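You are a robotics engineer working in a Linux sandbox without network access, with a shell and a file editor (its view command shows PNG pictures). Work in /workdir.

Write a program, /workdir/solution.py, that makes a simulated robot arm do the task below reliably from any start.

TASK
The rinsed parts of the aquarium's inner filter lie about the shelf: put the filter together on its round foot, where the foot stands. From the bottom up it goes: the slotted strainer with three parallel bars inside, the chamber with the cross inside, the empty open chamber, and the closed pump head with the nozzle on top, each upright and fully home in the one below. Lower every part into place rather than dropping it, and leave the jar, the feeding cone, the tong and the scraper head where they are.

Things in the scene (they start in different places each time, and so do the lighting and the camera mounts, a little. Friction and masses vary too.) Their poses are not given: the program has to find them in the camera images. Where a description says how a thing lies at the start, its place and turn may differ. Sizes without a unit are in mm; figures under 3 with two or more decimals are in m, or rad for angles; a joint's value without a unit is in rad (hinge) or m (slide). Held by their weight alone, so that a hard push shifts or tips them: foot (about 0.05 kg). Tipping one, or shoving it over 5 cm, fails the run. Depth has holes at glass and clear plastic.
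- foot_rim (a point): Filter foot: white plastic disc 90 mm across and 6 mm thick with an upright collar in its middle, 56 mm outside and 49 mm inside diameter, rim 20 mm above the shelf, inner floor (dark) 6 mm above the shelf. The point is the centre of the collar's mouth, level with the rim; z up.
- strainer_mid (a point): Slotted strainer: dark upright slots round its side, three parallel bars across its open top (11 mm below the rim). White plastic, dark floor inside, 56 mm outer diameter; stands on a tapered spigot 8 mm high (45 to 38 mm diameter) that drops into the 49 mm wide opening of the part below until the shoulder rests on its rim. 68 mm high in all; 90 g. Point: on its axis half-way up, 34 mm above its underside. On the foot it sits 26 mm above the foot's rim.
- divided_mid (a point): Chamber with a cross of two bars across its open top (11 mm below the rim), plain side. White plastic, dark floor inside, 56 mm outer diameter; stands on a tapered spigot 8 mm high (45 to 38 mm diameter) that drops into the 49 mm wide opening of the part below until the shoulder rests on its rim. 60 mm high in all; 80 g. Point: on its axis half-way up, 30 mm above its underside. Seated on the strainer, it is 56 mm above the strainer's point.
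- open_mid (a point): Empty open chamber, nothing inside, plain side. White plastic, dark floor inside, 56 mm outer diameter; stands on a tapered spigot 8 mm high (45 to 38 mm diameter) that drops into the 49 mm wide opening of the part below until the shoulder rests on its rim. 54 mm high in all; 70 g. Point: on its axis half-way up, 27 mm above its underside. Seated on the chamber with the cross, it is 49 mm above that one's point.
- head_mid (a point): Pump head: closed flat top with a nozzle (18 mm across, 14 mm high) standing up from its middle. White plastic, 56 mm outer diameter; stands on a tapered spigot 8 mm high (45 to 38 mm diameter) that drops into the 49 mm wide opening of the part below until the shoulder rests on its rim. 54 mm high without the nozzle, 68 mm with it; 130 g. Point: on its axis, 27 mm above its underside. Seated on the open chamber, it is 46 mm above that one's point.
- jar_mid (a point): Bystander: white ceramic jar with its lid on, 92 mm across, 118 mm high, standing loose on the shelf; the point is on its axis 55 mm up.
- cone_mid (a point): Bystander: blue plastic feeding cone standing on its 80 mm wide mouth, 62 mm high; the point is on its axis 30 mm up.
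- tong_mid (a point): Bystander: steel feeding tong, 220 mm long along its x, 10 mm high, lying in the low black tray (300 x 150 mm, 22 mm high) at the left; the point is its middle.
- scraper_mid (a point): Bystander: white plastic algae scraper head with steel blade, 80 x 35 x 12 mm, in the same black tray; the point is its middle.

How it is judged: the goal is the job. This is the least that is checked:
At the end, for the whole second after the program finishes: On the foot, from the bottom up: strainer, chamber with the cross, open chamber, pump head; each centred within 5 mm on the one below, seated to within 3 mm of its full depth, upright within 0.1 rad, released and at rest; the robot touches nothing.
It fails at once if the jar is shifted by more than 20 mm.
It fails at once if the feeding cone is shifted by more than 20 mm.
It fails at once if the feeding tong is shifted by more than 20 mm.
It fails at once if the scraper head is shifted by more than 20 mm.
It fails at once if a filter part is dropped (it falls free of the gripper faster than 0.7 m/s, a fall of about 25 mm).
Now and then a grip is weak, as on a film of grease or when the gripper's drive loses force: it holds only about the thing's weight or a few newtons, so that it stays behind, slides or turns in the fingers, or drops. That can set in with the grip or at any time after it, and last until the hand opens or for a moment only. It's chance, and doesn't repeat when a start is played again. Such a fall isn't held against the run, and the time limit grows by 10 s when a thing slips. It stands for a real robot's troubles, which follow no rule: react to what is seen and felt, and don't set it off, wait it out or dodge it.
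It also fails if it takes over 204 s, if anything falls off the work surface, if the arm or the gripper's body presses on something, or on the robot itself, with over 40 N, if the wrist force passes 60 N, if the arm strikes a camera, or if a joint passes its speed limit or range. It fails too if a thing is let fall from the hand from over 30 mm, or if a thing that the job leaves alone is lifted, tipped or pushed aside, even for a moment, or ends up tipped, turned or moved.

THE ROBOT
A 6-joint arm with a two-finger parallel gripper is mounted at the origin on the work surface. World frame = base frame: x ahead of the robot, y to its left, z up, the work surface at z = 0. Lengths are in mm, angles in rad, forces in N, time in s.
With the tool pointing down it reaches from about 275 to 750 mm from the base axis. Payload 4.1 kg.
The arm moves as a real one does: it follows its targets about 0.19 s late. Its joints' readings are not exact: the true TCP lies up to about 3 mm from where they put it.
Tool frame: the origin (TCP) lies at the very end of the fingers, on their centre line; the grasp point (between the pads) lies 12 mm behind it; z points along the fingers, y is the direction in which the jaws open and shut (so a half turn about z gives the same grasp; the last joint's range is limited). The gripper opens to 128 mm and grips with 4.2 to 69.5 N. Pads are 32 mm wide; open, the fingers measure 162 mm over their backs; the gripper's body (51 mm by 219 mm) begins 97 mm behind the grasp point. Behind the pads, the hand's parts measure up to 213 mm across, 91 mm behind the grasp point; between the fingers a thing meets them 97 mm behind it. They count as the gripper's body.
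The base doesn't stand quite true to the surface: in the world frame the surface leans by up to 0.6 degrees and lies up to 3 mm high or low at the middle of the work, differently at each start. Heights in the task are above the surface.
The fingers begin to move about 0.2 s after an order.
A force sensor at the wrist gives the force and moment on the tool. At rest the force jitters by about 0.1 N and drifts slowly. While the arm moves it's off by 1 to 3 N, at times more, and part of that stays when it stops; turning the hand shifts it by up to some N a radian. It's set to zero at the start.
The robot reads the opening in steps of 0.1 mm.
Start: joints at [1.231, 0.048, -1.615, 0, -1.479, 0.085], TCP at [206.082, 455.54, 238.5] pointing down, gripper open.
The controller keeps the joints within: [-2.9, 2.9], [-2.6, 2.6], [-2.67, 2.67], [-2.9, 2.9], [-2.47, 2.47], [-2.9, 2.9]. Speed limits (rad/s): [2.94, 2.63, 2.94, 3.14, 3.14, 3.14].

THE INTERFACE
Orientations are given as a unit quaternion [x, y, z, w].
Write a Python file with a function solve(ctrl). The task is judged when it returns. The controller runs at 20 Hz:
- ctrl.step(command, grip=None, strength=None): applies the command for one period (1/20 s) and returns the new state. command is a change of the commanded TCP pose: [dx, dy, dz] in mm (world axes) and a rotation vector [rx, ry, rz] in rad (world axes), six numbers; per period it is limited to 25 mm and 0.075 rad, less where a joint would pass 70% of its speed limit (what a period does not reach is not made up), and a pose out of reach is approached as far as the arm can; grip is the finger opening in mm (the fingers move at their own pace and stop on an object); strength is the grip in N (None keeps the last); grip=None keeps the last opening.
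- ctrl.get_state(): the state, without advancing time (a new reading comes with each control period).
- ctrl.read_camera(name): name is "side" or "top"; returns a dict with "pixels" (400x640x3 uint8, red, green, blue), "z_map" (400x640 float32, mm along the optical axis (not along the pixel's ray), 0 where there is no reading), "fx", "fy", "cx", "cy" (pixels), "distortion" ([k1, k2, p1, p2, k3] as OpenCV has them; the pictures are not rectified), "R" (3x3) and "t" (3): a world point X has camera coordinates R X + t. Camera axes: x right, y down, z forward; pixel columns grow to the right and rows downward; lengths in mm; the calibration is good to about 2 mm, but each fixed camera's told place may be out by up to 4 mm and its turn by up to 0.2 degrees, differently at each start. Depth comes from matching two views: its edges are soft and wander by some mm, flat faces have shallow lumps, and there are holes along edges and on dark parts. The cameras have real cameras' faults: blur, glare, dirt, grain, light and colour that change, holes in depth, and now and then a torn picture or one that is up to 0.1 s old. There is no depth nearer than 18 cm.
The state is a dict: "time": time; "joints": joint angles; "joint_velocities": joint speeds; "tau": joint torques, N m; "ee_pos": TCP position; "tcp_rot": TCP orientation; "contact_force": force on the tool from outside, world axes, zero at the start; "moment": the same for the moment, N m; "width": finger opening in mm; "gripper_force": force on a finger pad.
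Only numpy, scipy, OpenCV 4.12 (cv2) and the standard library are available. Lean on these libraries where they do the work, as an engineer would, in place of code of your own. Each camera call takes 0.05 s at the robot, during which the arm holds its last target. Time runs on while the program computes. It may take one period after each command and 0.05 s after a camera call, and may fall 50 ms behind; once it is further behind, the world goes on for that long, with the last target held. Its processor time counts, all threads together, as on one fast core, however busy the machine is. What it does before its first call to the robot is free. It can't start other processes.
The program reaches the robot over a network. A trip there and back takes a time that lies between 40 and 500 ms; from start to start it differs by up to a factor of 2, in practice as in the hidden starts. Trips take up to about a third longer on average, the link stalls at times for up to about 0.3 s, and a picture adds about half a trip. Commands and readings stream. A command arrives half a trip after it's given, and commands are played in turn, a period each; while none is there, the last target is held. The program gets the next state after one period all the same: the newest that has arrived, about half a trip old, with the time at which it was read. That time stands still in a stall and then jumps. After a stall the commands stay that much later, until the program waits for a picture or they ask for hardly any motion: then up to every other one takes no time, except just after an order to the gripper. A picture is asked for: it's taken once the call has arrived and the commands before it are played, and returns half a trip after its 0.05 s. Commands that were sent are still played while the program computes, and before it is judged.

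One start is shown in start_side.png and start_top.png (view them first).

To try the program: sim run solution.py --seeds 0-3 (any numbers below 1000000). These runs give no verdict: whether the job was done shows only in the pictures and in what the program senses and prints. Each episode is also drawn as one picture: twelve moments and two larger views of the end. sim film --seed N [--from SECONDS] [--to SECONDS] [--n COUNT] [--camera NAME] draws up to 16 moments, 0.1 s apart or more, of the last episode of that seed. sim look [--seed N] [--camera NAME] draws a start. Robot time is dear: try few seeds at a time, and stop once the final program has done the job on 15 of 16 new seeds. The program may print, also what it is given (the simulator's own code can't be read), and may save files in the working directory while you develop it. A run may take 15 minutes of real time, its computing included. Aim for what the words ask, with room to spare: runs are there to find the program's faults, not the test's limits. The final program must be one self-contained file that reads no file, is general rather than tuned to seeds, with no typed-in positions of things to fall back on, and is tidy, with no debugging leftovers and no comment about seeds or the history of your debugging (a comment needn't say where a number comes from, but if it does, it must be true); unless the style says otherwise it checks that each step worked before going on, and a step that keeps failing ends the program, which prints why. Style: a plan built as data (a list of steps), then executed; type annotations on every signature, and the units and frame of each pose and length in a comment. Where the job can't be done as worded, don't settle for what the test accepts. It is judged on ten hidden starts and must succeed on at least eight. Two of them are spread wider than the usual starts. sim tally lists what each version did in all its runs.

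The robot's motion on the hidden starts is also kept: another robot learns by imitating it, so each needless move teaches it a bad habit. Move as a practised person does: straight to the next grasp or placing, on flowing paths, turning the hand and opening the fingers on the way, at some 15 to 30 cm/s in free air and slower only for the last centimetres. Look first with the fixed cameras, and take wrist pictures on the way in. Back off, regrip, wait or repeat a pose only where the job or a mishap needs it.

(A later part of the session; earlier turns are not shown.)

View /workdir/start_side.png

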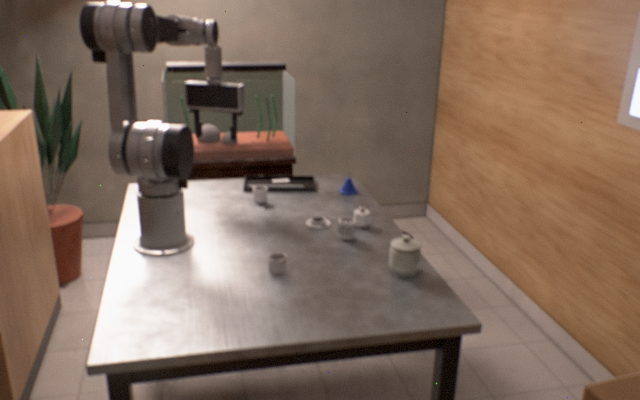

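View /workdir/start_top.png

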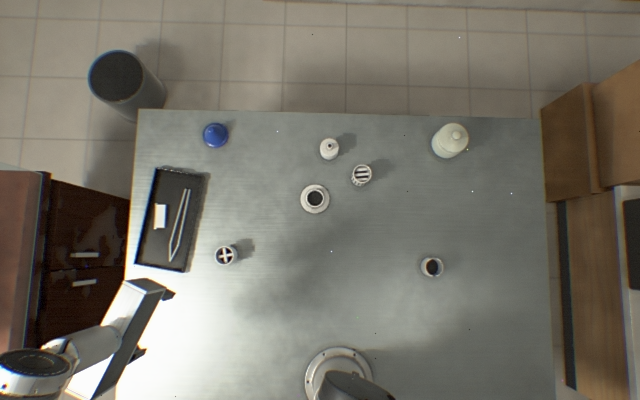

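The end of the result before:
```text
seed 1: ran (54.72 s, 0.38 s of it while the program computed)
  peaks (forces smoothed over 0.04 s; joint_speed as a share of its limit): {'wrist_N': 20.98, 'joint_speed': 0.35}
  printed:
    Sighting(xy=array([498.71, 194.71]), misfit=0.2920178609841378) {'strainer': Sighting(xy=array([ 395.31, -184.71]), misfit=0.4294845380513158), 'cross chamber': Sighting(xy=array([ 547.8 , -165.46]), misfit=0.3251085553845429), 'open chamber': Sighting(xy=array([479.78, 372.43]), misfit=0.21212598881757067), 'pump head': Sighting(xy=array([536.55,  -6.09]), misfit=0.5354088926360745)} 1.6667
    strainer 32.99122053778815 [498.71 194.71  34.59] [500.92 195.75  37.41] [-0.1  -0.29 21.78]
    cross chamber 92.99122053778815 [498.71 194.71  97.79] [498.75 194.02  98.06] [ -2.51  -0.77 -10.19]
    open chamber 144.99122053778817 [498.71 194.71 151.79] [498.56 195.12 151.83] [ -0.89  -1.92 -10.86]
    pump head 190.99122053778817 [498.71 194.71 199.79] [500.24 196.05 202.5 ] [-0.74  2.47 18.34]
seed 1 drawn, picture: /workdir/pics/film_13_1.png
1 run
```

View /workdir/pics/film_13_1.png

```bash
cd /workdir; cat > dev/l.py <<'E'
import pickle,numpy as np,cv2
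np.set_printoptions(precision=2,suppress=True,linewidth=200)
shots,log,pics=pickle.load(open('data/x1.pkl','rb'))
for i,s in enumerate(log):
    t=s['tag']
    if (t.startswith('strainer') and (('go' not in t and 'carry' not in t) or i%3==0)) or t in('cross chamber close','cross chamber down','cross chamber hold'):
        print(t[-7:],'%.2f'%s['time'],s['cmd'],s['ee_pos']-s['cmd'],s['contact_force'],(s['moment']*1000).round(),s['g'],'%.1f %.2f'%(s['width'],s['gripper_force']))
ims=[cv2.resize(p[1]['pixels'][100:350,150:450,::-1],None,fx=2,fy=2,interpolation=cv2.INTER_CUBIC) for p in pics]
cv2.imwrite('pics/m.png',np.vstack([np.hstack(ims[i*3:i*3+3]) for i in range(3)]))
E
python3 dev/l.py
```

View /workdir/pics/m.png

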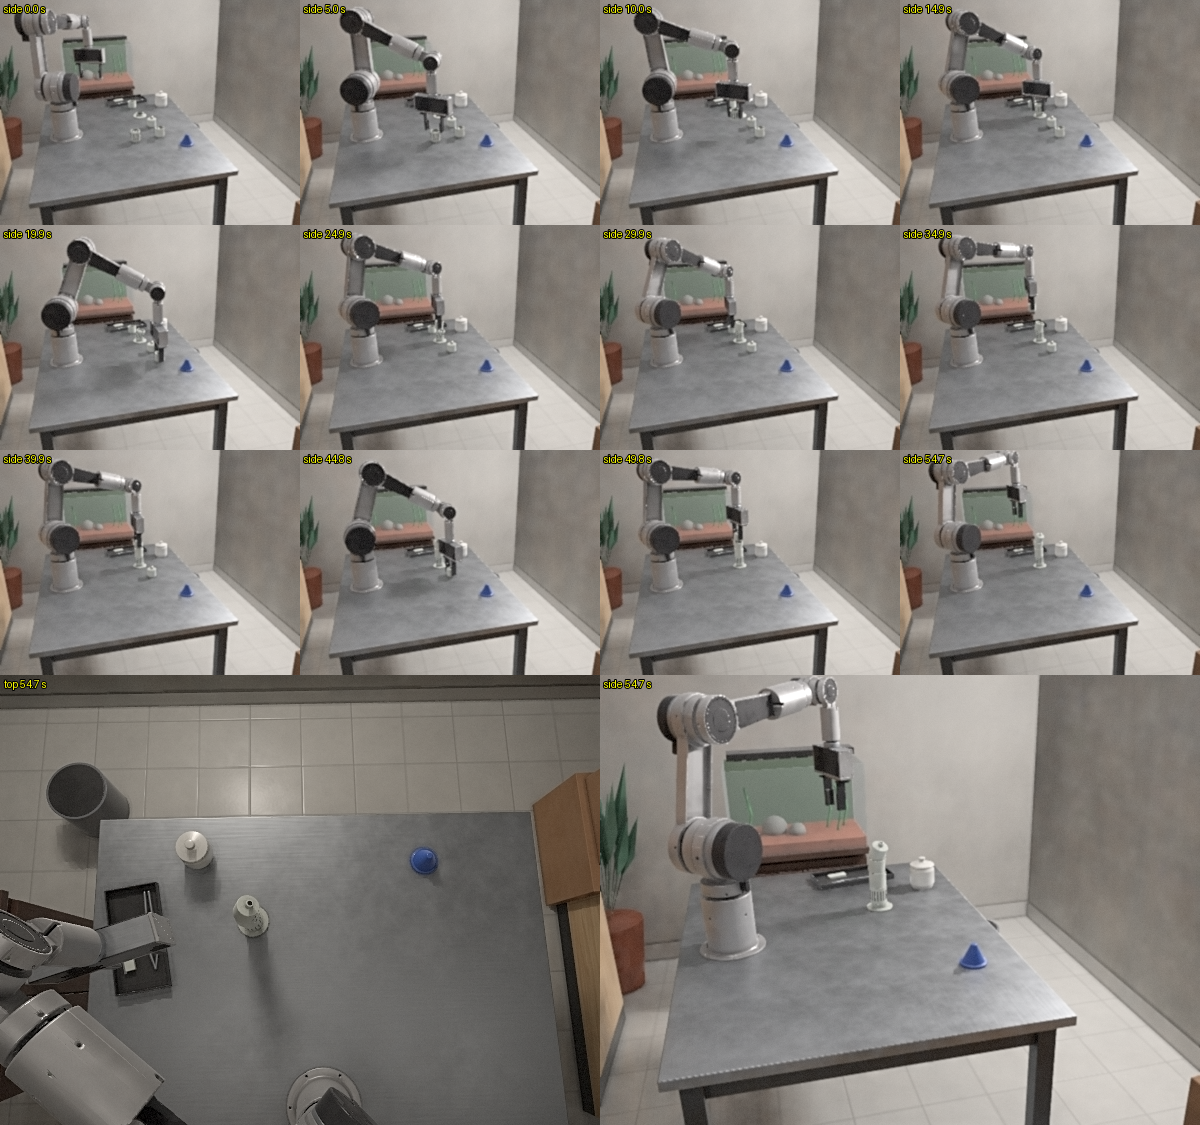

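```text
iner go 1.68 [206.14 454.2  237.78] [-0.26  0.87  0.18] [-0.02 -0.01  0.04] [ 3.  5. -5.] 80 128.5 0.00
iner go 1.89 [209.77 441.95 235.14] [-3.88 13.13  2.83] [ 0.05  0.02 -0.03] [-5.  2. -3.] 80 128.5 0.00
iner go 2.02 [217.78 414.88 229.3 ] [-11.91  40.19   8.67] [0.01 0.08 0.1 ] [ 2. -4. -4.] 80 128.5 0.00
iner go 2.19 [229.2  376.3  220.98] [-23.1   77.93  16.96] [-0.09  0.6  -0.2 ] [24. 22. 13.] 80 128.3 0.00
iner go 2.34 [240.87 336.9  212.48] [-32.2  110.02  23.52] [-0.1   1.72  0.25] [104.  22.  -6.] 80 103.8 0.00
iner go 2.47 [252.54 297.49 203.99] [-38.68 131.93  27.95] [-0.19  0.67 -0.03] [74. 16.  4.] 80 82.9 0.00
iner go 2.62 [264.21 258.08 195.49] [-40.06 136.11  29.38] [0.09 1.09 0.78] [36. 11.  8.] 80 80.1 0.00
iner go 2.74 [275.87 218.68 186.99] [-42.93 145.29  31.97] [-0.11 -0.17  1.01] [ -8.  -4. -15.] 80 80.0 0.00
iner go 2.93 [287.54 179.27 178.49] [-39.68 134.62  30.06] [-0.4   0.34  0.79] [ 2. -0.  5.] 80 80.0 0.00
iner go 3.06 [299.21 139.86 169.99] [-41.63 141.3   31.4 ] [-0.25 -0.18 -0.35] [  5. -11.   3.] 80 80.0 0.00
iner go 3.21 [310.88 100.46 161.5 ] [-41.64 141.43  31.33] [ 1.   -0.05 -1.16] [  6.  -6. -10.] 80 80.0 0.00
iner go 3.39 [322.55  61.05 153.  ] [-39.06 132.96  29.45] [ 0.61 -0.79 -0.23] [-40. -29.   4.] 80 80.0 0.00
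iner go 3.54 [334.21  21.64 144.5 ] [-39.99 136.15  30.12] [-0.89  0.29 -0.81] [14. 13. -2.] 80 80.0 0.00
iner go 3.63 [345.88 -17.76 136.  ] [-44.65 152.62  33.67] [ 0.29  0.25 -0.94] [11.  8.  1.] 80 80.0 0.00
iner go 3.76 [357.55 -57.17 127.5 ] [-46.7  159.53  35.1 ] [ 0.47  0.78 -0.73] [-5.  5. 10.] 80 80.0 0.00
iner go 3.98 [369.22 -96.57 119.01] [-40.69 140.03  31.46] [-0.34  0.63 -0.09] [  2.  -3. -10.] 80 80.0 0.00
iner go 4.12 [ 380.88 -135.98  110.51] [-42.12 142.14  31.38] [-0.21 -0.22  0.02] [-9.  5.  3.] 80 80.0 0.00
iner go 4.29 [ 390.77 -169.38   99.79] [-39.32 131.86  32.68] [0.3  0.44 0.3 ] [ 4. 12.  2.] 80 80.0 0.00
iner go 4.44 [ 395.07 -183.89   75.37] [-32.13 107.08  48.75] [ 0.05 -0.11  0.5 ] [-9.  3. -2.] 80 80.0 0.00
iner go 4.59 [ 395.31 -184.71   42.42] [-20.96  68.61  73.28] [-0.08 -0.32  0.52] [-1. -7. 14.] 80 80.0 0.00
iner go 4.73 [ 395.31 -184.71   24.09] [-10.28  33.51  82.89] [ 0.65 -0.49  1.08] [-75. -22.   5.] 80 80.0 0.00
er wait 4.88 [ 395.31 -184.71   20.58] [-1.81  8.45 69.29] [ 0.46 -1.25  1.15] [-103.  -31.   -3.] 80 80.0 0.00
er wait 4.91 [ 395.31 -184.71   20.58] [-0.99  6.01 65.08] [-0.02 -1.14  0.29] [-105.   -7.    7.] 80 80.0 0.00
er wait 4.96 [ 395.31 -184.71   20.58] [ 0.18  2.57 55.71] [-0.13 -1.48  0.4 ] [-102.  -34.   -7.] 80 80.0 0.00
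er wait 5.03 [ 395.31 -184.71   20.58] [ 0.11  0.42 40.16] [ 0.03 -0.61  0.45] [-41. -40.   5.] 80 80.0 0.00
er wait 5.08 [ 395.31 -184.71   20.58] [-1.03  0.35 30.16] [-0.34  0.49 -0.79] [-21. -25.  13.] 80 80.0 0.00
er wait 5.13 [ 395.31 -184.71   20.58] [-2.33  0.67 21.63] [ 0.19  0.28 -0.7 ] [ 5. 24.  9.] 80 80.0 0.00
er wait 5.18 [ 395.31 -184.71   20.58] [-2.9   0.84 14.79] [-0.38  0.2  -0.38] [ 0. 31.  6.] 80 80.0 0.00
er wait 5.24 [ 395.31 -184.71   20.58] [-2.68  0.82  8.88] [-0.13  0.8  -1.29] [-5. 11. -3.] 80 80.0 0.00
er wait 5.29 [ 395.31 -184.71   20.58] [-2.14  0.68  5.48] [-0.34 -0.11 -0.78] [-2. -9. -6.] 80 80.0 0.00
er wait 5.34 [ 395.31 -184.71   20.58] [-1.43  0.46  3.47] [-0.26  0.06 -0.52] [-7. -3.  2.] 80 80.0 0.00
er wait 5.39 [ 395.31 -184.71   20.58] [-0.69  0.21  2.52] [-0.07  0.03 -0.38] [ -2. -19.  -5.] 80 80.0 0.00
er wait 5.44 [ 395.31 -184.71   20.58] [-0.08  0.02  2.16] [ 0.01 -0.12  0.06] [ -2. -17.  10.] 80 80.0 0.00
r close 6.53 [ 395.31 -184.71   20.58] [0.25 0.45 0.59] [-0.65  0.18  0.07] [-10.  -2.  -5.] 80.0 80.0 0.00
r close 6.57 [ 395.31 -184.71   20.58] [0.24 0.45 0.59] [-0.54  0.21  0.07] [-1. -6.  0.] 79.0 80.0 0.00
r close 6.62 [ 395.31 -184.71   20.58] [0.24 0.45 0.57] [-0.6   0.13  0.1 ] [-14. -12.   4.] 78.0 80.0 0.00
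r close 6.67 [ 395.31 -184.71   20.58] [0.21 0.47 0.54] [-0.54  0.12  0.09] [-1.  2.  5.] 77.0 80.0 0.00
r close 6.72 [ 395.31 -184.71   20.58] [0.19 0.47 0.52] [-0.54  0.08  0.25] [-2. -3.  1.] 76.0 80.0 0.00
r close 6.78 [ 395.31 -184.71   20.58] [0.19 0.46 0.51] [-0.53  0.16  0.15] [ 11. -12.   4.] 75.0 80.0 0.00
r close 6.83 [ 395.31 -184.71   20.58] [0.18 0.47 0.5 ] [-0.55  0.14  0.12] [-7. -0. -5.] 74.0 80.0 0.00
r close 6.88 [ 395.31 -184.71   20.58] [0.18 0.47 0.5 ] [-0.54  0.29  0.15] [ 4. -1.  9.] 73.0 80.0 0.00
r close 6.92 [ 395.31 -184.71   20.58] [0.18 0.47 0.5 ] [-0.58  0.21  0.1 ] [-3. -8. -2.] 72.0 80.0 0.00
r close 6.97 [ 395.31 -184.71   20.58] [0.18 0.47 0.5 ] [-0.47  0.17  0.23] [-7. 15.  6.] 71.0 80.0 0.00
r close 7.04 [ 395.31 -184.71   20.58] [0.18 0.47 0.5 ] [-0.53  0.21  0.13] [-7. -7. 14.] 70.0 80.0 0.00
r close 7.09 [ 395.31 -184.71   20.58] [0.18 0.47 0.5 ] [-0.49  0.18  0.14] [ -6. -13.   5.] 69.0 79.3 0.00
r close 7.12 [ 395.31 -184.71   20.58] [0.18 0.47 0.5 ] [-0.49  0.2   0.25] [-8. -8.  2.] 68.0 78.6 0.00
r close 7.17 [ 395.31 -184.71   20.58] [0.18 0.47 0.5 ] [-0.48  0.21  0.13] [-6. -2.  5.] 67.0 77.8 0.00
r close 7.24 [ 395.31 -184.71   20.58] [0.18 0.47 0.51] [-0.48  0.2   0.07] [ 2. -4. -2.] 66.0 76.6 0.00
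r close 7.29 [ 395.31 -184.71   20.58] [0.17 0.47 0.5 ] [-0.49  0.14  0.17] [-1. -3. -7.] 65.0 75.6 0.00
r close 7.33 [ 395.31 -184.71   20.58] [0.18 0.47 0.5 ] [-0.53  0.22  0.09] [ 5. -2. 18.] 64.0 74.7 0.00
r close 7.38 [ 395.31 -184.71   20.58] [0.18 0.47 0.5 ] [-0.53  0.23  0.16] [ 1. -6.  4.] 63.0 73.7 0.00
r close 7.43 [ 395.31 -184.71   20.58] [0.18 0.47 0.5 ] [-0.44  0.23  0.23] [-18.   4.   7.] 62.0 72.7 0.00
r close 7.47 [ 395.31 -184.71   20.58] [0.17 0.48 0.5 ] [-0.51  0.13  0.21] [-17.   4.  11.] 61.0 72.0 0.00
r close 7.52 [ 395.31 -184.71   20.58] [0.22 0.46 0.51] [-0.48  0.09  0.25] [-13. -33.   8.] 60.0 71.4 0.09
r close 7.59 [ 395.31 -184.71   20.58] [0.25 0.44 0.5 ] [-0.23 -0.08  0.1 ] [-54. -55. -10.] 59.0 70.2 0.14
r close 7.64 [ 395.31 -184.71   20.58] [0.25 0.45 0.5 ] [-0.22 -0.12  0.11] [-50. -64.  12.] 58.0 69.3 0.14
r close 7.67 [ 395.31 -184.71   20.58] [0.25 0.45 0.5 ] [-0.34  0.02  0.16] [-28. -37.   6.] 57.0 68.8 0.10
r close 7.69 [ 395.31 -184.71   20.58] [0.25 0.44 0.5 ] [-0.18 -0.1   0.09] [-52. -70.   9.] 56.0 68.3 0.14
r close 7.74 [ 395.31 -184.71   20.58] [0.25 0.45 0.5 ] [-0.1  -0.1   0.33] [-46. -65.  10.] 55.0 67.3 0.14
r close 7.83 [ 395.31 -184.71   20.58] [0.24 0.45 0.5 ] [-0.33  0.19  0.32] [-19. -31.   8.] 54.0 65.7 0.09
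r close 7.88 [ 395.31 -184.71   20.58] [0.24 0.45 0.5 ] [-0.28  0.1   0.23] [-29. -27.   9.] 53.0 64.7 0.09
r close 7.92 [ 395.31 -184.71   20.58] [0.25 0.45 0.51] [-0.39  0.06  0.25] [-35. -36.   7.] 52.0 63.7 0.09
r close 7.97 [ 395.31 -184.71   20.58] [0.24 0.45 0.5 ] [-0.21  0.01  0.25] [-30. -40.   8.] 51.0 62.6 0.10
r close 8.03 [ 395.31 -184.71   20.58] [0.25 0.44 0.51] [-0.32  0.09  0.27] [-24. -33.  -0.] 51.0 61.6 0.10
r close 8.07 [ 395.31 -184.71   20.58] [0.25 0.45 0.51] [-0.25  0.04  0.39] [-30. -36.  18.] 51.0 60.6 0.10
r close 8.12 [ 395.31 -184.71   20.58] [0.25 0.45 0.51] [-0.26 -0.02  0.52] [-27. -37.   4.] 51.0 59.7 0.11
r close 8.17 [ 395.31 -184.71   20.58] [0.25 0.45 0.51] [-0.17  0.04  0.42] [-36. -50.  14.] 51.0 58.7 0.12
r close 8.22 [ 395.31 -184.71   20.58] [0.25 0.45 0.5 ] [-0.17  0.12  0.31] [-40. -45.  18.] 51.0 57.8 0.12
r close 8.28 [ 395.31 -184.71   20.58] [0.25 0.45 0.51] [-0.37  0.17  0.95] [-13. -12.  12.] 51.0 56.6 12.07
r close 8.33 [ 395.31 -184.71   20.58] [0.25 0.44 0.51] [-0.31  0.12  1.03] [-22. -25.  -1.] 51.0 56.6 12.00
r close 8.37 [ 395.31 -184.71   20.58] [0.25 0.44 0.51] [-0.42  0.12  1.16] [-21. -18.   2.] 51.0 56.6 12.00
r close 8.42 [ 395.31 -184.71   20.58] [0.25 0.44 0.51] [-0.34  0.11  1.09] [-11. -23.  -7.] 51.0 56.6 12.00
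r close 8.49 [ 395.31 -184.71   20.58] [0.25 0.44 0.51] [-0.25  0.18  1.03] [-14. -21.   3.] 51.0 56.6 12.00
r close 8.54 [ 395.31 -184.71   20.58] [0.25 0.45 0.51] [-0.37  0.16  1.02] [-23. -32.  -2.] 51.0 56.6 12.00
r close 8.58 [ 395.31 -184.71   20.58] [0.25 0.45 0.51] [-0.37  0.15  1.04] [ -8. -14.   7.] 51.0 56.6 12.00
r carry 8.63 [ 395.31 -184.71   21.51] [ 0.25  0.45 -0.41] [-0.4   0.14  1.13] [-13. -23.   2.] 51.0 56.6 12.00
r carry 8.78 [ 395.31 -184.71   34.33] [  0.25   0.45 -13.24] [-0.42  0.15  1.04] [ -6. -22.   6.] 51.0 56.6 12.00
r carry 8.92 [ 395.31 -184.71   62.68] [  0.25   0.44 -41.59] [-0.42  0.18  1.04] [-10. -26.  -1.] 51.0 56.6 12.00
r carry 9.07 [ 396.02 -182.12   96.71] [ -0.5   -2.13 -75.6 ] [ 0.03 -0.01 -0.48] [-26. -56.   8.] 51.0 56.6 12.00
r carry 9.19 [ 400.78 -164.64  113.16] [ -7.69 -18.75 -89.05] [-0.07  0.23 -1.34] [23.  5. -2.] 51.0 56.6 12.00
r carry 9.39 [ 410.31 -129.7   115.  ] [-16.51 -53.92 -63.  ] [-0.44  0.09 -2.3 ] [ 3. -5. -2.] 51.0 56.6 12.00
r carry 9.54 [421.25 -89.55 115.  ] [-24.23 -93.41 -29.18] [-0.26 -0.18 -0.06] [-78.  20.  11.] 51.0 56.6 12.00
r carry 9.61 [432.19 -49.39 115.  ] [ -32.76 -130.53  -16.21] [-0.5  -0.75  0.57] [-100.   -6.    0.] 51.0 56.6 12.00
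r carry 9.82 [443.13  -9.24 115.  ] [ -34.8  -139.38    1.19] [ 0.52 -0.81  0.3 ] [-91.  29.  12.] 51.0 56.6 12.00
r carry 9.99 [454.08  30.91 115.  ] [ -35.21 -135.57    1.75] [ 0.12  0.3  -1.31] [-8. -7.  3.] 51.0 56.6 12.00
r carry 10.12 [465.02  71.07 115.  ] [ -38.43 -144.23    1.71] [ 0.41  0.17 -0.28] [19. -5. -0.] 51.0 56.6 12.00
r carry 10.29 [475.96 111.22 115.  ] [ -39.51 -147.44    1.93] [ 1.   -0.87 -0.56] [-45.  10.  -4.] 51.0 56.6 12.00
r carry 10.40 [486.88 151.29 115.  ] [ -42.87 -159.4     2.06] [ 0.37 -0.21 -1.12] [-2. -1. -1.] 51.0 56.6 12.00
r carry 10.57 [495.16 181.67 110.12] [ -39.21 -145.24    6.93] [-0.03  0.17 -1.54] [-10.   1.   3.] 51.0 56.6 12.00
r carry 10.72 [498.58 194.21  88.72] [ -31.43 -117.52   28.32] [-0.2  -0.39 -0.35] [ -1. -16.  -6.] 51.0 56.6 12.00
r carry 10.88 [498.71 194.71  60.74] [-20.06 -75.58  56.34] [-0.2   0.03 -0.64] [-2. -3. -0.] 51.0 56.6 12.00
r carry 11.04 [498.71 194.71  47.92] [ -8.27 -33.39  68.22] [-0.26  0.61  0.27] [ 92. -41.  12.] 51.0 56.6 12.00
r hover 11.13 [498.71 194.71  46.99] [ -3.1  -15.83  64.74] [ 0.22  1.26 -0.13] [107. -28.   4.] 51.0 56.6 12.00
r hover 11.18 [498.71 194.71  46.99] [-0.87 -8.83 60.03] [0.18 1.59 0.69] [123. -33.   5.] 51.0 56.6 12.00
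r hover 11.22 [498.71 194.71  46.99] [ 0.47 -4.59 54.55] [0.34 1.55 0.49] [126. -39.  -5.] 51.0 56.6 12.00
r hover 11.28 [498.71 194.71  46.99] [ 1.24 -1.52 46.23] [0.72 1.48 0.09] [100. -60.   1.] 51.0 56.6 12.00
r hover 11.32 [498.71 194.71  46.99] [ 0.92 -0.28 36.78] [ 0.15  1.69 -0.61] [ 71. -24.   7.] 51.0 56.6 12.00
r hover 11.38 [498.71 194.71  46.99] [-0.25 -0.15 25.77] [ 0.2   0.49 -0.84] [ 28. -14.  -5.] 51.0 56.6 12.00
r hover 11.43 [498.71 194.71  46.99] [-1.31 -0.48 17.39] [-0.57 -0.37 -2.39] [ 2. 32. -1.] 51.0 56.6 12.00
r hover 11.49 [498.71 194.71  46.99] [-2.1  -0.85  9.69] [ 0.03 -0.18 -2.29] [-12.  15.   6.] 51.0 56.6 12.00
r hover 11.54 [498.71 194.71  46.99] [-2.26 -0.93  5.21] [-0.64 -0.06 -1.88] [-7. 12. -2.] 51.0 56.6 12.00
r hover 11.56 [498.71 194.71  46.99] [-2.19 -0.9   4.16] [-0.35  0.06 -1.87] [-0. 12.  3.] 51.0 56.6 12.00
r hover 11.61 [498.71 194.71  46.99] [-1.68 -0.66  2.21] [-0.44  0.13 -1.81] [-9. -2. -9.] 51.0 56.6 12.00
r hover 11.66 [498.71 194.71  46.99] [-0.85 -0.25  1.63] [ 0.03 -0.2  -1.19] [  4. -11.   1.] 51.0 56.6 12.00
er down 12.80 [498.71 194.71  46.59] [0.25 0.49 0.99] [-0.18  0.04 -0.55] [ 8. -7.  0.] 51.0 56.6 12.00
er down 12.85 [498.71 194.71  46.19] [0.24 0.48 1.38] [-0.12  0.11 -0.53] [-2.  6. 12.] 51.0 56.6 12.00
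er down 12.89 [498.71 194.71  45.79] [0.23 0.48 1.78] [-0.14 -0.01 -0.66] [ 10. -13.   7.] 51.0 56.6 12.00
er down 12.94 [498.71 194.71  45.39] [0.22 0.48 2.16] [-0.16 -0.03 -0.63] [-1. -8. -2.] 51.0 56.6 12.00
er down 12.99 [498.71 194.71  44.99] [0.23 0.49 2.57] [-0.13  0.07 -0.56] [-6. -3.  1.] 51.0 56.6 12.00
er down 13.00 [498.71 194.71  44.59] [0.23 0.48 2.97] [-0.16 -0.05 -0.61] [-2. -3. -4.] 51.0 56.6 12.00
er down 13.02 [498.71 194.71  44.19] [0.23 0.47 3.37] [-0.16 -0.03 -0.64] [ 3. -5.  4.] 51.0 56.6 12.00
er down 13.07 [498.71 194.71  43.79] [0.23 0.48 3.77] [-0.14 -0.03 -0.59] [-6. -4. 15.] 51.0 56.6 12.00
er down 13.20 [498.71 194.71  43.39] [0.28 0.5  4.1 ] [-0.31 -0.03 -0.42] [ 7. -9.  3.] 51.0 56.6 12.00
er down 13.23 [498.71 194.71  42.99] [0.31 0.52 4.39] [-0.13  0.07 -0.45] [-4.  6. 10.] 51.0 56.6 12.00
er down 13.28 [498.71 194.71  42.59] [0.33 0.53 4.54] [ 0.06  0.33 -0.48] [ -3. -19.   3.] 51.0 56.6 12.00
er down 13.33 [498.71 194.71  42.19] [0.3  0.51 4.59] [ 0.1   0.24 -0.54] [ 15. -11.   5.] 51.0 56.6 12.00
er down 13.40 [498.71 194.71  41.79] [0.22 0.47 4.41] [ 0.03 -0.09 -0.46] [ -3. -11.   4.] 51.0 56.6 12.00
er down 13.45 [498.71 194.71  41.39] [0.16 0.45 4.35] [ 0.04 -0.01 -0.41] [  7. -12.  -1.] 51.0 56.6 12.00
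er down 13.50 [498.71 194.71  40.99] [0.13 0.43 4.31] [-0.02  0.3  -0.41] [ 8. -9. -0.] 51.0 56.6 12.00
er down 13.55 [498.71 194.71  40.59] [0.12 0.42 4.3 ] [ 0.21  0.35 -0.55] [  3. -11.  -4.] 51.0 56.6 12.00
er down 13.59 [498.71 194.71  40.19] [0.12 0.43 4.37] [ 0.14 -0.03 -0.68] [  6. -10.  -3.] 51.0 56.6 12.00
er down 13.64 [498.71 194.71  39.79] [0.14 0.44 4.39] [ 0.14  0.13 -0.85] [-4. -8. -2.] 51.0 56.6 12.00
er down 13.70 [498.71 194.71  39.39] [0.18 0.46 4.38] [ 0.07  0.18 -0.97] [ 1. -8. 12.] 51.0 56.6 12.00
er down 13.75 [498.71 194.71  38.99] [0.19 0.45 4.4 ] [ 0.19  0.29 -0.76] [ 4.  5. -3.] 51.0 56.6 12.00
er down 13.78 [498.71 194.71  38.59] [0.19 0.46 4.54] [ 0.12  0.23 -0.99] [-8. -9. -2.] 51.0 56.6 12.00
er down 13.83 [498.71 194.71  38.19] [0.2  0.46 4.56] [ 0.38  0.24 -1.16] [-5. -3.  2.] 51.0 56.6 12.00
er down 13.88 [498.71 194.71  37.79] [0.17 0.45 4.6 ] [ 0.17  0.26 -1.07] [-8. 12.  6.] 51.0 56.6 12.00
er down 13.92 [498.71 194.71  37.39] [0.15 0.44 4.79] [-0.06  0.42 -1.15] [ 2.  0. 26.] 51.0 56.6 12.00
er down 13.97 [498.71 194.71  36.99] [0.16 0.44 4.9 ] [-0.14  0.44 -1.14] [-6.  6.  7.] 51.0 56.6 12.00
er down 14.00 [498.71 194.71  36.59] [0.19 0.46 5.1 ] [ 0.09  0.3  -0.96] [-1.  3.  6.] 51.0 56.6 12.00
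er down 14.03 [498.71 194.71  36.19] [0.21 0.47 5.3 ] [ 0.04  0.36 -1.04] [-12.   2.  -6.] 51.0 56.6 12.00
er down 14.08 [498.71 194.71  35.79] [0.25 0.49 5.38] [ 0.12  0.37 -0.81] [ -0. -15.   6.] 51.0 56.6 12.00
er down 14.16 [498.71 194.71  35.39] [0.26 0.49 5.22] [ 0.08  0.42 -0.63] [ 2. -1.  5.] 51.0 56.6 12.00
er down 14.21 [498.71 194.71  34.99] [0.24 0.48 5.21] [ 0.18  0.34 -0.7 ] [13. -6. -1.] 51.0 56.6 12.00
er down 14.28 [498.71 194.71  34.59] [0.36 0.51 5.21] [-0.65  1.06  8.18] [231. 345. -10.] 51.0 56.6 12.02
er hold 14.32 [498.71 194.71  34.59] [0.48 0.58 5.09] [-1.32  1.2  11.83] [294. 545. -14.] 51.0 56.6 12.03
er hold 14.34 [498.71 194.71  34.59] [0.5  0.61 5.05] [-1.62  1.11 12.76] [295. 608.  -9.] 51.0 56.6 12.03
er hold 14.39 [498.71 194.71  34.59] [0.61 0.7  4.97] [-2.25  0.94 14.96] [283. 814.   5.] 51.0 56.6 12.04
er hold 14.44 [498.71 194.71  34.59] [0.72 0.78 4.85] [-2.59  0.74 15.73] [210. 881.  -2.] 51.0 56.6 12.05
er hold 14.49 [498.71 194.71  34.59] [0.88 0.86 4.7 ] [-2.61  0.57 17.  ] [165. 942.   4.] 51.0 56.6 12.06
er hold 14.54 [498.71 194.71  34.59] [1.06 0.92 4.49] [-2.43  0.64 17.42] [178. 917.  15.] 51.0 56.6 12.08
er hold 14.64 [498.71 194.71  34.59] [1.45 0.98 3.94] [-0.43  0.03 16.39] [-13. 464.  22.] 51.0 56.8 12.07
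er hold 14.70 [498.71 194.71  34.59] [1.72 1.   3.58] [-0.41 -0.24 19.05] [  1. 535.  12.] 51.0 56.8 12.12
er hold 14.75 [498.71 194.71  34.59] [1.91 1.03 3.29] [ 0.06 -0.51 19.25] [-23. 411.  18.] 51.0 56.9 12.13
er hold 14.80 [498.71 194.71  34.59] [2.06 1.03 3.05] [-0.28 -0.72 20.64] [-60. 423.   2.] 51.0 56.9 12.17
er hold 14.85 [498.71 194.71  34.59] [2.15 1.04 2.89] [-0.33 -0.38 21.29] [-44. 444.  13.] 51.0 57.0 12.20
er hold 14.89 [498.71 194.71  34.59] [2.21 1.04 2.82] [-0.07 -0.49 20.59] [-55. 399.  10.] 51.0 57.0 12.18
er open 14.94 [498.71 194.71  34.59] [2.23 1.05 2.79] [-0.36 -0.37 21.13] [-29. 447.  13.] 80 57.0 12.19
er open 14.99 [498.71 194.71  34.59] [2.23 1.06 2.79] [-0.36 -0.31 21.03] [-11. 452.   9.] 80 57.0 12.19
er open 15.03 [498.71 194.71  34.59] [2.23 1.06 2.79] [-0.39 -0.47 20.98] [-15. 460.  14.] 80 57.0 12.19
er open 15.07 [498.71 194.71  34.59] [2.25 1.06 2.79] [-0.42 -0.29 20.95] [  7. 483.  10.] 80 57.0 12.19
er open 15.12 [498.71 194.71  34.59] [2.25 1.06 2.79] [-0.51 -0.4  21.05] [ -5. 474.   7.] 80 57.0 12.19
er open 15.18 [498.71 194.71  34.59] [2.25 1.06 2.79] [-0.51 -0.37 20.99] [ -2. 485.  16.] 80 57.0 12.19
er open 15.24 [498.71 194.71  34.59] [2.25 1.06 2.79] [-0.46 -0.31 20.95] [  6. 487.  14.] 80 57.0 12.19
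er open 15.29 [498.71 194.71  34.59] [2.25 1.07 2.79] [-0.47 -0.42 20.97] [ -6. 486.   6.] 80 57.0 12.19
er open 15.33 [498.71 194.71  34.59] [2.25 1.07 2.78] [-0.55 -0.38 20.91] [  0. 492.  13.] 80 57.0 12.19
er open 15.38 [498.71 194.71  34.59] [2.26 1.07 2.79] [-0.46 -0.41 20.99] [  0. 494.   8.] 80 57.0 12.19
er open 15.43 [498.71 194.71  34.59] [2.26 1.07 2.79] [-0.47 -0.4  21.08] [  5. 485.  10.] 80 57.0 12.19
er open 15.48 [498.71 194.71  34.59] [2.01 0.96 2.29] [ 0.94 -0.05  0.67] [ -24. -120.   -2.] 80 61.6 0.23
er open 15.53 [498.71 194.71  34.59] [1.26 0.61 1.48] [ 0.25  0.21 -0.18] [ -9. -42.   3.] 80 70.1 0.07
er open 15.53 [498.71 194.71  34.59] [1.26 0.61 1.48] [ 0.25  0.21 -0.18] [ -9. -42.   3.] 80 70.1 0.07
er open 15.65 [498.71 194.71  34.59] [-0.03 -0.02  0.1 ] [-0.13 -0.18 -0.59] [-26. -24.  15.] 80 79.2 0.08
r close 19.81 [ 547.8  -165.46   19.25] [0.24 0.46 0.57] [-0.33 -0.28 -0.06] [ 3.  4. -4.] 80.0 80.0 0.00
r close 19.86 [ 547.8  -165.46   19.25] [0.24 0.46 0.57] [-0.26 -0.15 -0.01] [-1.  5. -9.] 78.0 80.0 0.00
r close 19.93 [ 547.8  -165.46   19.25] [0.24 0.46 0.57] [-0.33 -0.19  0.02] [-12.   0.  -8.] 76.0 80.0 0.00
r close 19.98 [ 547.8  -165.46   19.25] [0.22 0.46 0.56] [-0.35 -0.11 -0.01] [ -9.   0. -19.] 74.0 80.0 0.00
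r close 20.02 [ 547.8  -165.46   19.25] [0.21 0.47 0.55] [-0.33 -0.14 -0.04] [  0.  -5. -11.] 72.0 80.0 0.00
r close 20.07 [ 547.8  -165.46   19.25] [0.2  0.47 0.54] [-0.47 -0.19  0.01] [-4.  6.  1.] 70.0 80.0 0.00
r close 20.12 [ 547.8  -165.46   19.25] [0.19 0.47 0.54] [-0.4  -0.1  -0.06] [-7. -0. -4.] 68.0 80.0 0.00
r close 20.18 [ 547.8  -165.46   19.25] [0.18 0.47 0.53] [-0.37 -0.24 -0.15] [-5.  6. -1.] 66.0 80.0 0.00
r close 20.23 [ 547.8  -165.46   19.25] [0.19 0.47 0.53] [-0.32 -0.09 -0.14] [-5. -4. -4.] 64.0 80.0 0.00
r close 20.28 [ 547.8  -165.46   19.25] [0.19 0.47 0.53] [-0.42 -0.16 -0.07] [-4.  4. -5.] 62.0 80.0 0.00
r close 20.33 [ 547.8  -165.46   19.25] [0.19 0.47 0.53] [-0.37 -0.13 -0.09] [ 7.  4. -2.] 60.0 79.8 0.00
r close 20.34 [ 547.8  -165.46   19.25] [0.2  0.47 0.54] [-0.34 -0.1  -0.05] [-6. 14. -9.] 58.0 79.4 0.00
r close 20.35 [ 547.8  -165.46   19.25] [0.19 0.47 0.53] [-0.3  -0.21 -0.08] [-9.  6. -2.] 56.0 79.2 0.00
r close 20.40 [ 547.8  -165.46   19.25] [0.19 0.47 0.53] [-0.41 -0.26 -0.09] [4. 1. 1.] 54.0 77.7 0.00
r close 20.45 [ 547.8  -165.46   19.25] [0.18 0.47 0.53] [-0.3  -0.12 -0.11] [  2.  -3. -12.] 52.0 75.8 0.00
r close 20.56 [ 547.8  -165.46   19.25] [0.18 0.46 0.53] [-0.39 -0.24 -0.19] [ -9.  -6. -12.] 52.0 71.5 0.03
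r close 20.61 [ 547.8  -165.46   19.25] [0.19 0.43 0.54] [-0.38 -0.42 -0.15] [-52.  -3.  -7.] 52.0 69.5 0.09
r close 20.66 [ 547.8  -165.46   19.25] [0.18 0.43 0.54] [-0.38 -1.07 -0.09] [-132.   10.  -13.] 52.0 68.3 0.18
r close 20.73 [ 547.8  -165.46   19.25] [0.18 0.44 0.54] [-0.35 -0.45 -0.01] [-47.  -2. -14.] 52.0 65.5 0.09
r close 20.78 [ 547.8  -165.46   19.25] [0.19 0.43 0.54] [-0.35 -0.53 -0.04] [-45.   3. -12.] 52.0 63.6 0.09
r close 20.79 [ 547.8  -165.46   19.25] [0.18 0.43 0.53] [-0.41 -0.3   0.02] [-38.  10.  -5.] 52.0 63.2 0.08
r close 20.84 [ 547.8  -165.46   19.25] [0.18 0.43 0.54] [-0.42 -0.42 -0.05] [-28.   8.  -2.] 52.0 61.3 0.08
r close 20.89 [ 547.8  -165.46   19.25] [0.18 0.44 0.54] [-0.46 -0.41 -0.17] [-29.   4. -15.] 52.0 59.3 0.08
r close 20.98 [ 547.8  -165.46   19.25] [0.19 0.43 0.54] [-0.29 -0.31 -0.39] [-10. -11.  -8.] 52.0 56.6 12.17
r close 21.02 [ 547.8  -165.46   19.25] [0.18 0.44 0.53] [-0.41 -0.39 -0.28] [ -2.  -5. -10.] 52.0 56.6 12.00
r close 21.07 [ 547.8  -165.46   19.25] [0.17 0.44 0.53] [-0.37 -0.23 -0.27] [ -2.  -5. -13.] 52.0 56.6 12.00
r close 21.12 [ 547.8  -165.46   19.25] [0.18 0.44 0.54] [-0.35 -0.35 -0.36] [ -9.  -7. -17.] 52.0 56.6 12.00
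er down 25.34 [498.71 194.71 106.59] [ 1.25 -0.93  1.4 ] [0.34 0.93 8.18] [ 232. -216.  -23.] 52.0 55.4 11.92
er down 25.38 [498.71 194.71 106.19] [ 1.24 -0.93  1.8 ] [0.35 0.87 8.22] [ 224. -208.  -15.] 52.0 55.4 11.92
er down 25.43 [498.71 194.71 105.79] [ 1.25 -0.93  2.2 ] [0.39 0.92 8.29] [ 233. -212.  -13.] 52.0 55.4 11.92
er down 25.48 [498.71 194.71 105.39] [ 1.25 -0.92  2.6 ] [0.36 1.   8.2 ] [ 230. -217.  -17.] 52.0 55.4 11.92
er down 25.52 [498.71 194.71 104.99] [ 1.25 -0.93  3.  ] [0.34 0.94 8.21] [ 241. -202.  -20.] 52.0 55.4 11.92
er down 25.59 [498.71 194.71 104.59] [ 1.25 -0.93  3.41] [0.26 0.97 8.22] [ 247. -226.  -12.] 52.0 55.4 11.92
er down 25.64 [498.71 194.71 104.19] [ 1.25 -0.93  3.8 ] [0.38 0.9  8.23] [ 245. -207.  -21.] 52.0 55.4 11.92
er down 25.69 [498.71 194.71 103.79] [ 1.26 -0.92  4.2 ] [0.36 0.94 8.2 ] [ 233. -209.  -18.] 52.0 55.4 11.92
er down 25.74 [498.71 194.71 103.39] [ 1.32 -0.89  4.57] [0.33 0.7  8.68] [ 216. -207.  -25.] 52.0 55.4 11.93
er down 25.78 [498.71 194.71 102.99] [ 1.39 -0.86  4.91] [0.37 0.83 9.41] [ 209. -219.   -7.] 52.0 55.4 11.93
er down 25.80 [498.71 194.71 102.59] [ 1.43 -0.85  5.27] [0.4  0.8  9.46] [ 220. -218.  -22.] 52.0 55.3 11.94
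er down 25.85 [498.71 194.71 102.19] [ 1.53 -0.8   5.57] [ 0.82  1.04 10.32] [ 251. -265.  -12.] 52.0 55.3 11.97
er down 25.93 [498.71 194.71 101.79] [ 1.52 -0.78  5.7 ] [-0.31  1.06  4.21] [179.  10.   7.] 52.0 55.3 11.90
er down 25.98 [498.71 194.71 101.39] [ 1.21 -0.92  5.65] [-0.47  2.    7.39] [557.   4. -12.] 52.0 55.3 11.98
er down 26.04 [498.71 194.71 100.99] [ 1.29 -0.87  5.6 ] [-1.02  2.66 13.47] [923. 178.  -0.] 52.0 55.3 12.10
er down 26.09 [498.71 194.71 100.59] [ 1.46 -0.79  5.86] [-1.06  2.34 13.95] [871. 214.   6.] 52.0 55.3 12.11
er down 26.13 [498.71 194.71 100.19] [ 1.6  -0.72  6.16] [-1.92  2.16 14.47] [825. 306.  27.] 52.0 55.3 12.11
er down 26.18 [498.71 194.71  99.79] [ 1.74 -0.66  6.37] [-1.44  2.01 15.01] [748. 211.  12.] 52.0 55.3 12.11
er down 26.23 [498.71 194.71  99.39] [ 1.91 -0.58  6.52] [-1.23  2.25 16.01] [875. 162.  25.] 52.0 55.3 12.11
er down 26.27 [498.71 194.71  98.99] [ 2.04 -0.52  6.68] [-0.97  2.43 16.71] [912. 146.  36.] 52.0 55.3 12.16
er down 26.32 [498.71 194.71  98.59] [ 2.17 -0.45  6.8 ] [-0.51  2.8  17.44] [953.  90.  19.] 52.0 55.3 12.20
er down 26.34 [498.71 194.71  98.19] [ 2.19 -0.44  7.09] [-0.82  2.47 18.04] [931.  89.  13.] 52.0 55.3 12.18
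er down 26.37 [498.71 194.71  97.79] [ 2.24 -0.43  7.36] [-0.86  2.55 18.41] [925.  78.  30.] 52.0 55.4 12.19
er hold 26.42 [498.71 194.71  97.79] [ 2.35 -0.37  7.07] [-0.97  2.26 19.76] [949.  69.  18.] 52.0 55.4 12.26
er hold 26.54 [498.71 194.71  97.79] [ 2.53 -0.3   6.27] [-0.14  0.97 18.62] [ 631. -106.  -15.] 52.0 55.4 12.23
er hold 26.59 [498.71 194.71  97.79] [ 2.54 -0.29  5.87] [-0.3   1.62 19.18] [726. -58.  -7.] 52.0 55.4 12.23
er hold 26.64 [498.71 194.71  97.79] [ 2.5  -0.31  5.44] [-0.24  1.25 18.35] [647. -51. -21.] 52.0 55.4 12.22
er hold 26.68 [498.71 194.71  97.79] [ 2.32 -0.4   4.97] [1.26 0.07 1.16] [  27. -277.   -7.] 52.0 55.3 11.88
er hold 26.73 [498.71 194.71  97.79] [ 1.54 -0.78  3.88] [-0.09  0.29  1.14] [ 42. -53.  -3.] 52.0 55.3 11.86
er hold 26.77 [498.71 194.71  97.79] [ 0.65 -1.2   2.53] [-0.51 -0.26  0.07] [-134.   37.    6.] 52.0 55.3 11.82
er hold 26.80 [498.71 194.71  97.79] [ 0.27 -1.39  1.89] [-1.07 -0.48  0.11] [-27.  17.  -6.] 52.0 55.3 11.85
er hold 26.80 [498.71 194.71  97.79] [ 0.27 -1.39  1.89] [-1.07 -0.48  0.11] [-27.  17.  -6.] 52.0 55.3 11.85
er hold 26.94 [498.71 194.71  97.79] [ 0.07 -1.13  0.34] [-0.16 -0.52  3.42] [ -82. -101.  -11.] 52.0 55.3 11.90
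er hold 26.99 [498.71 194.71  97.79] [ 0.05 -0.83  0.26] [-0.16 -0.47  4.1 ] [-104.  -85.    2.] 52.0 55.3 11.90
er hold 27.02 [498.71 194.71  97.79] [ 0.04 -0.69  0.27] [-0.23 -0.56  4.02] [-122.  -85.   -0.] 52.0 55.3 11.89
```

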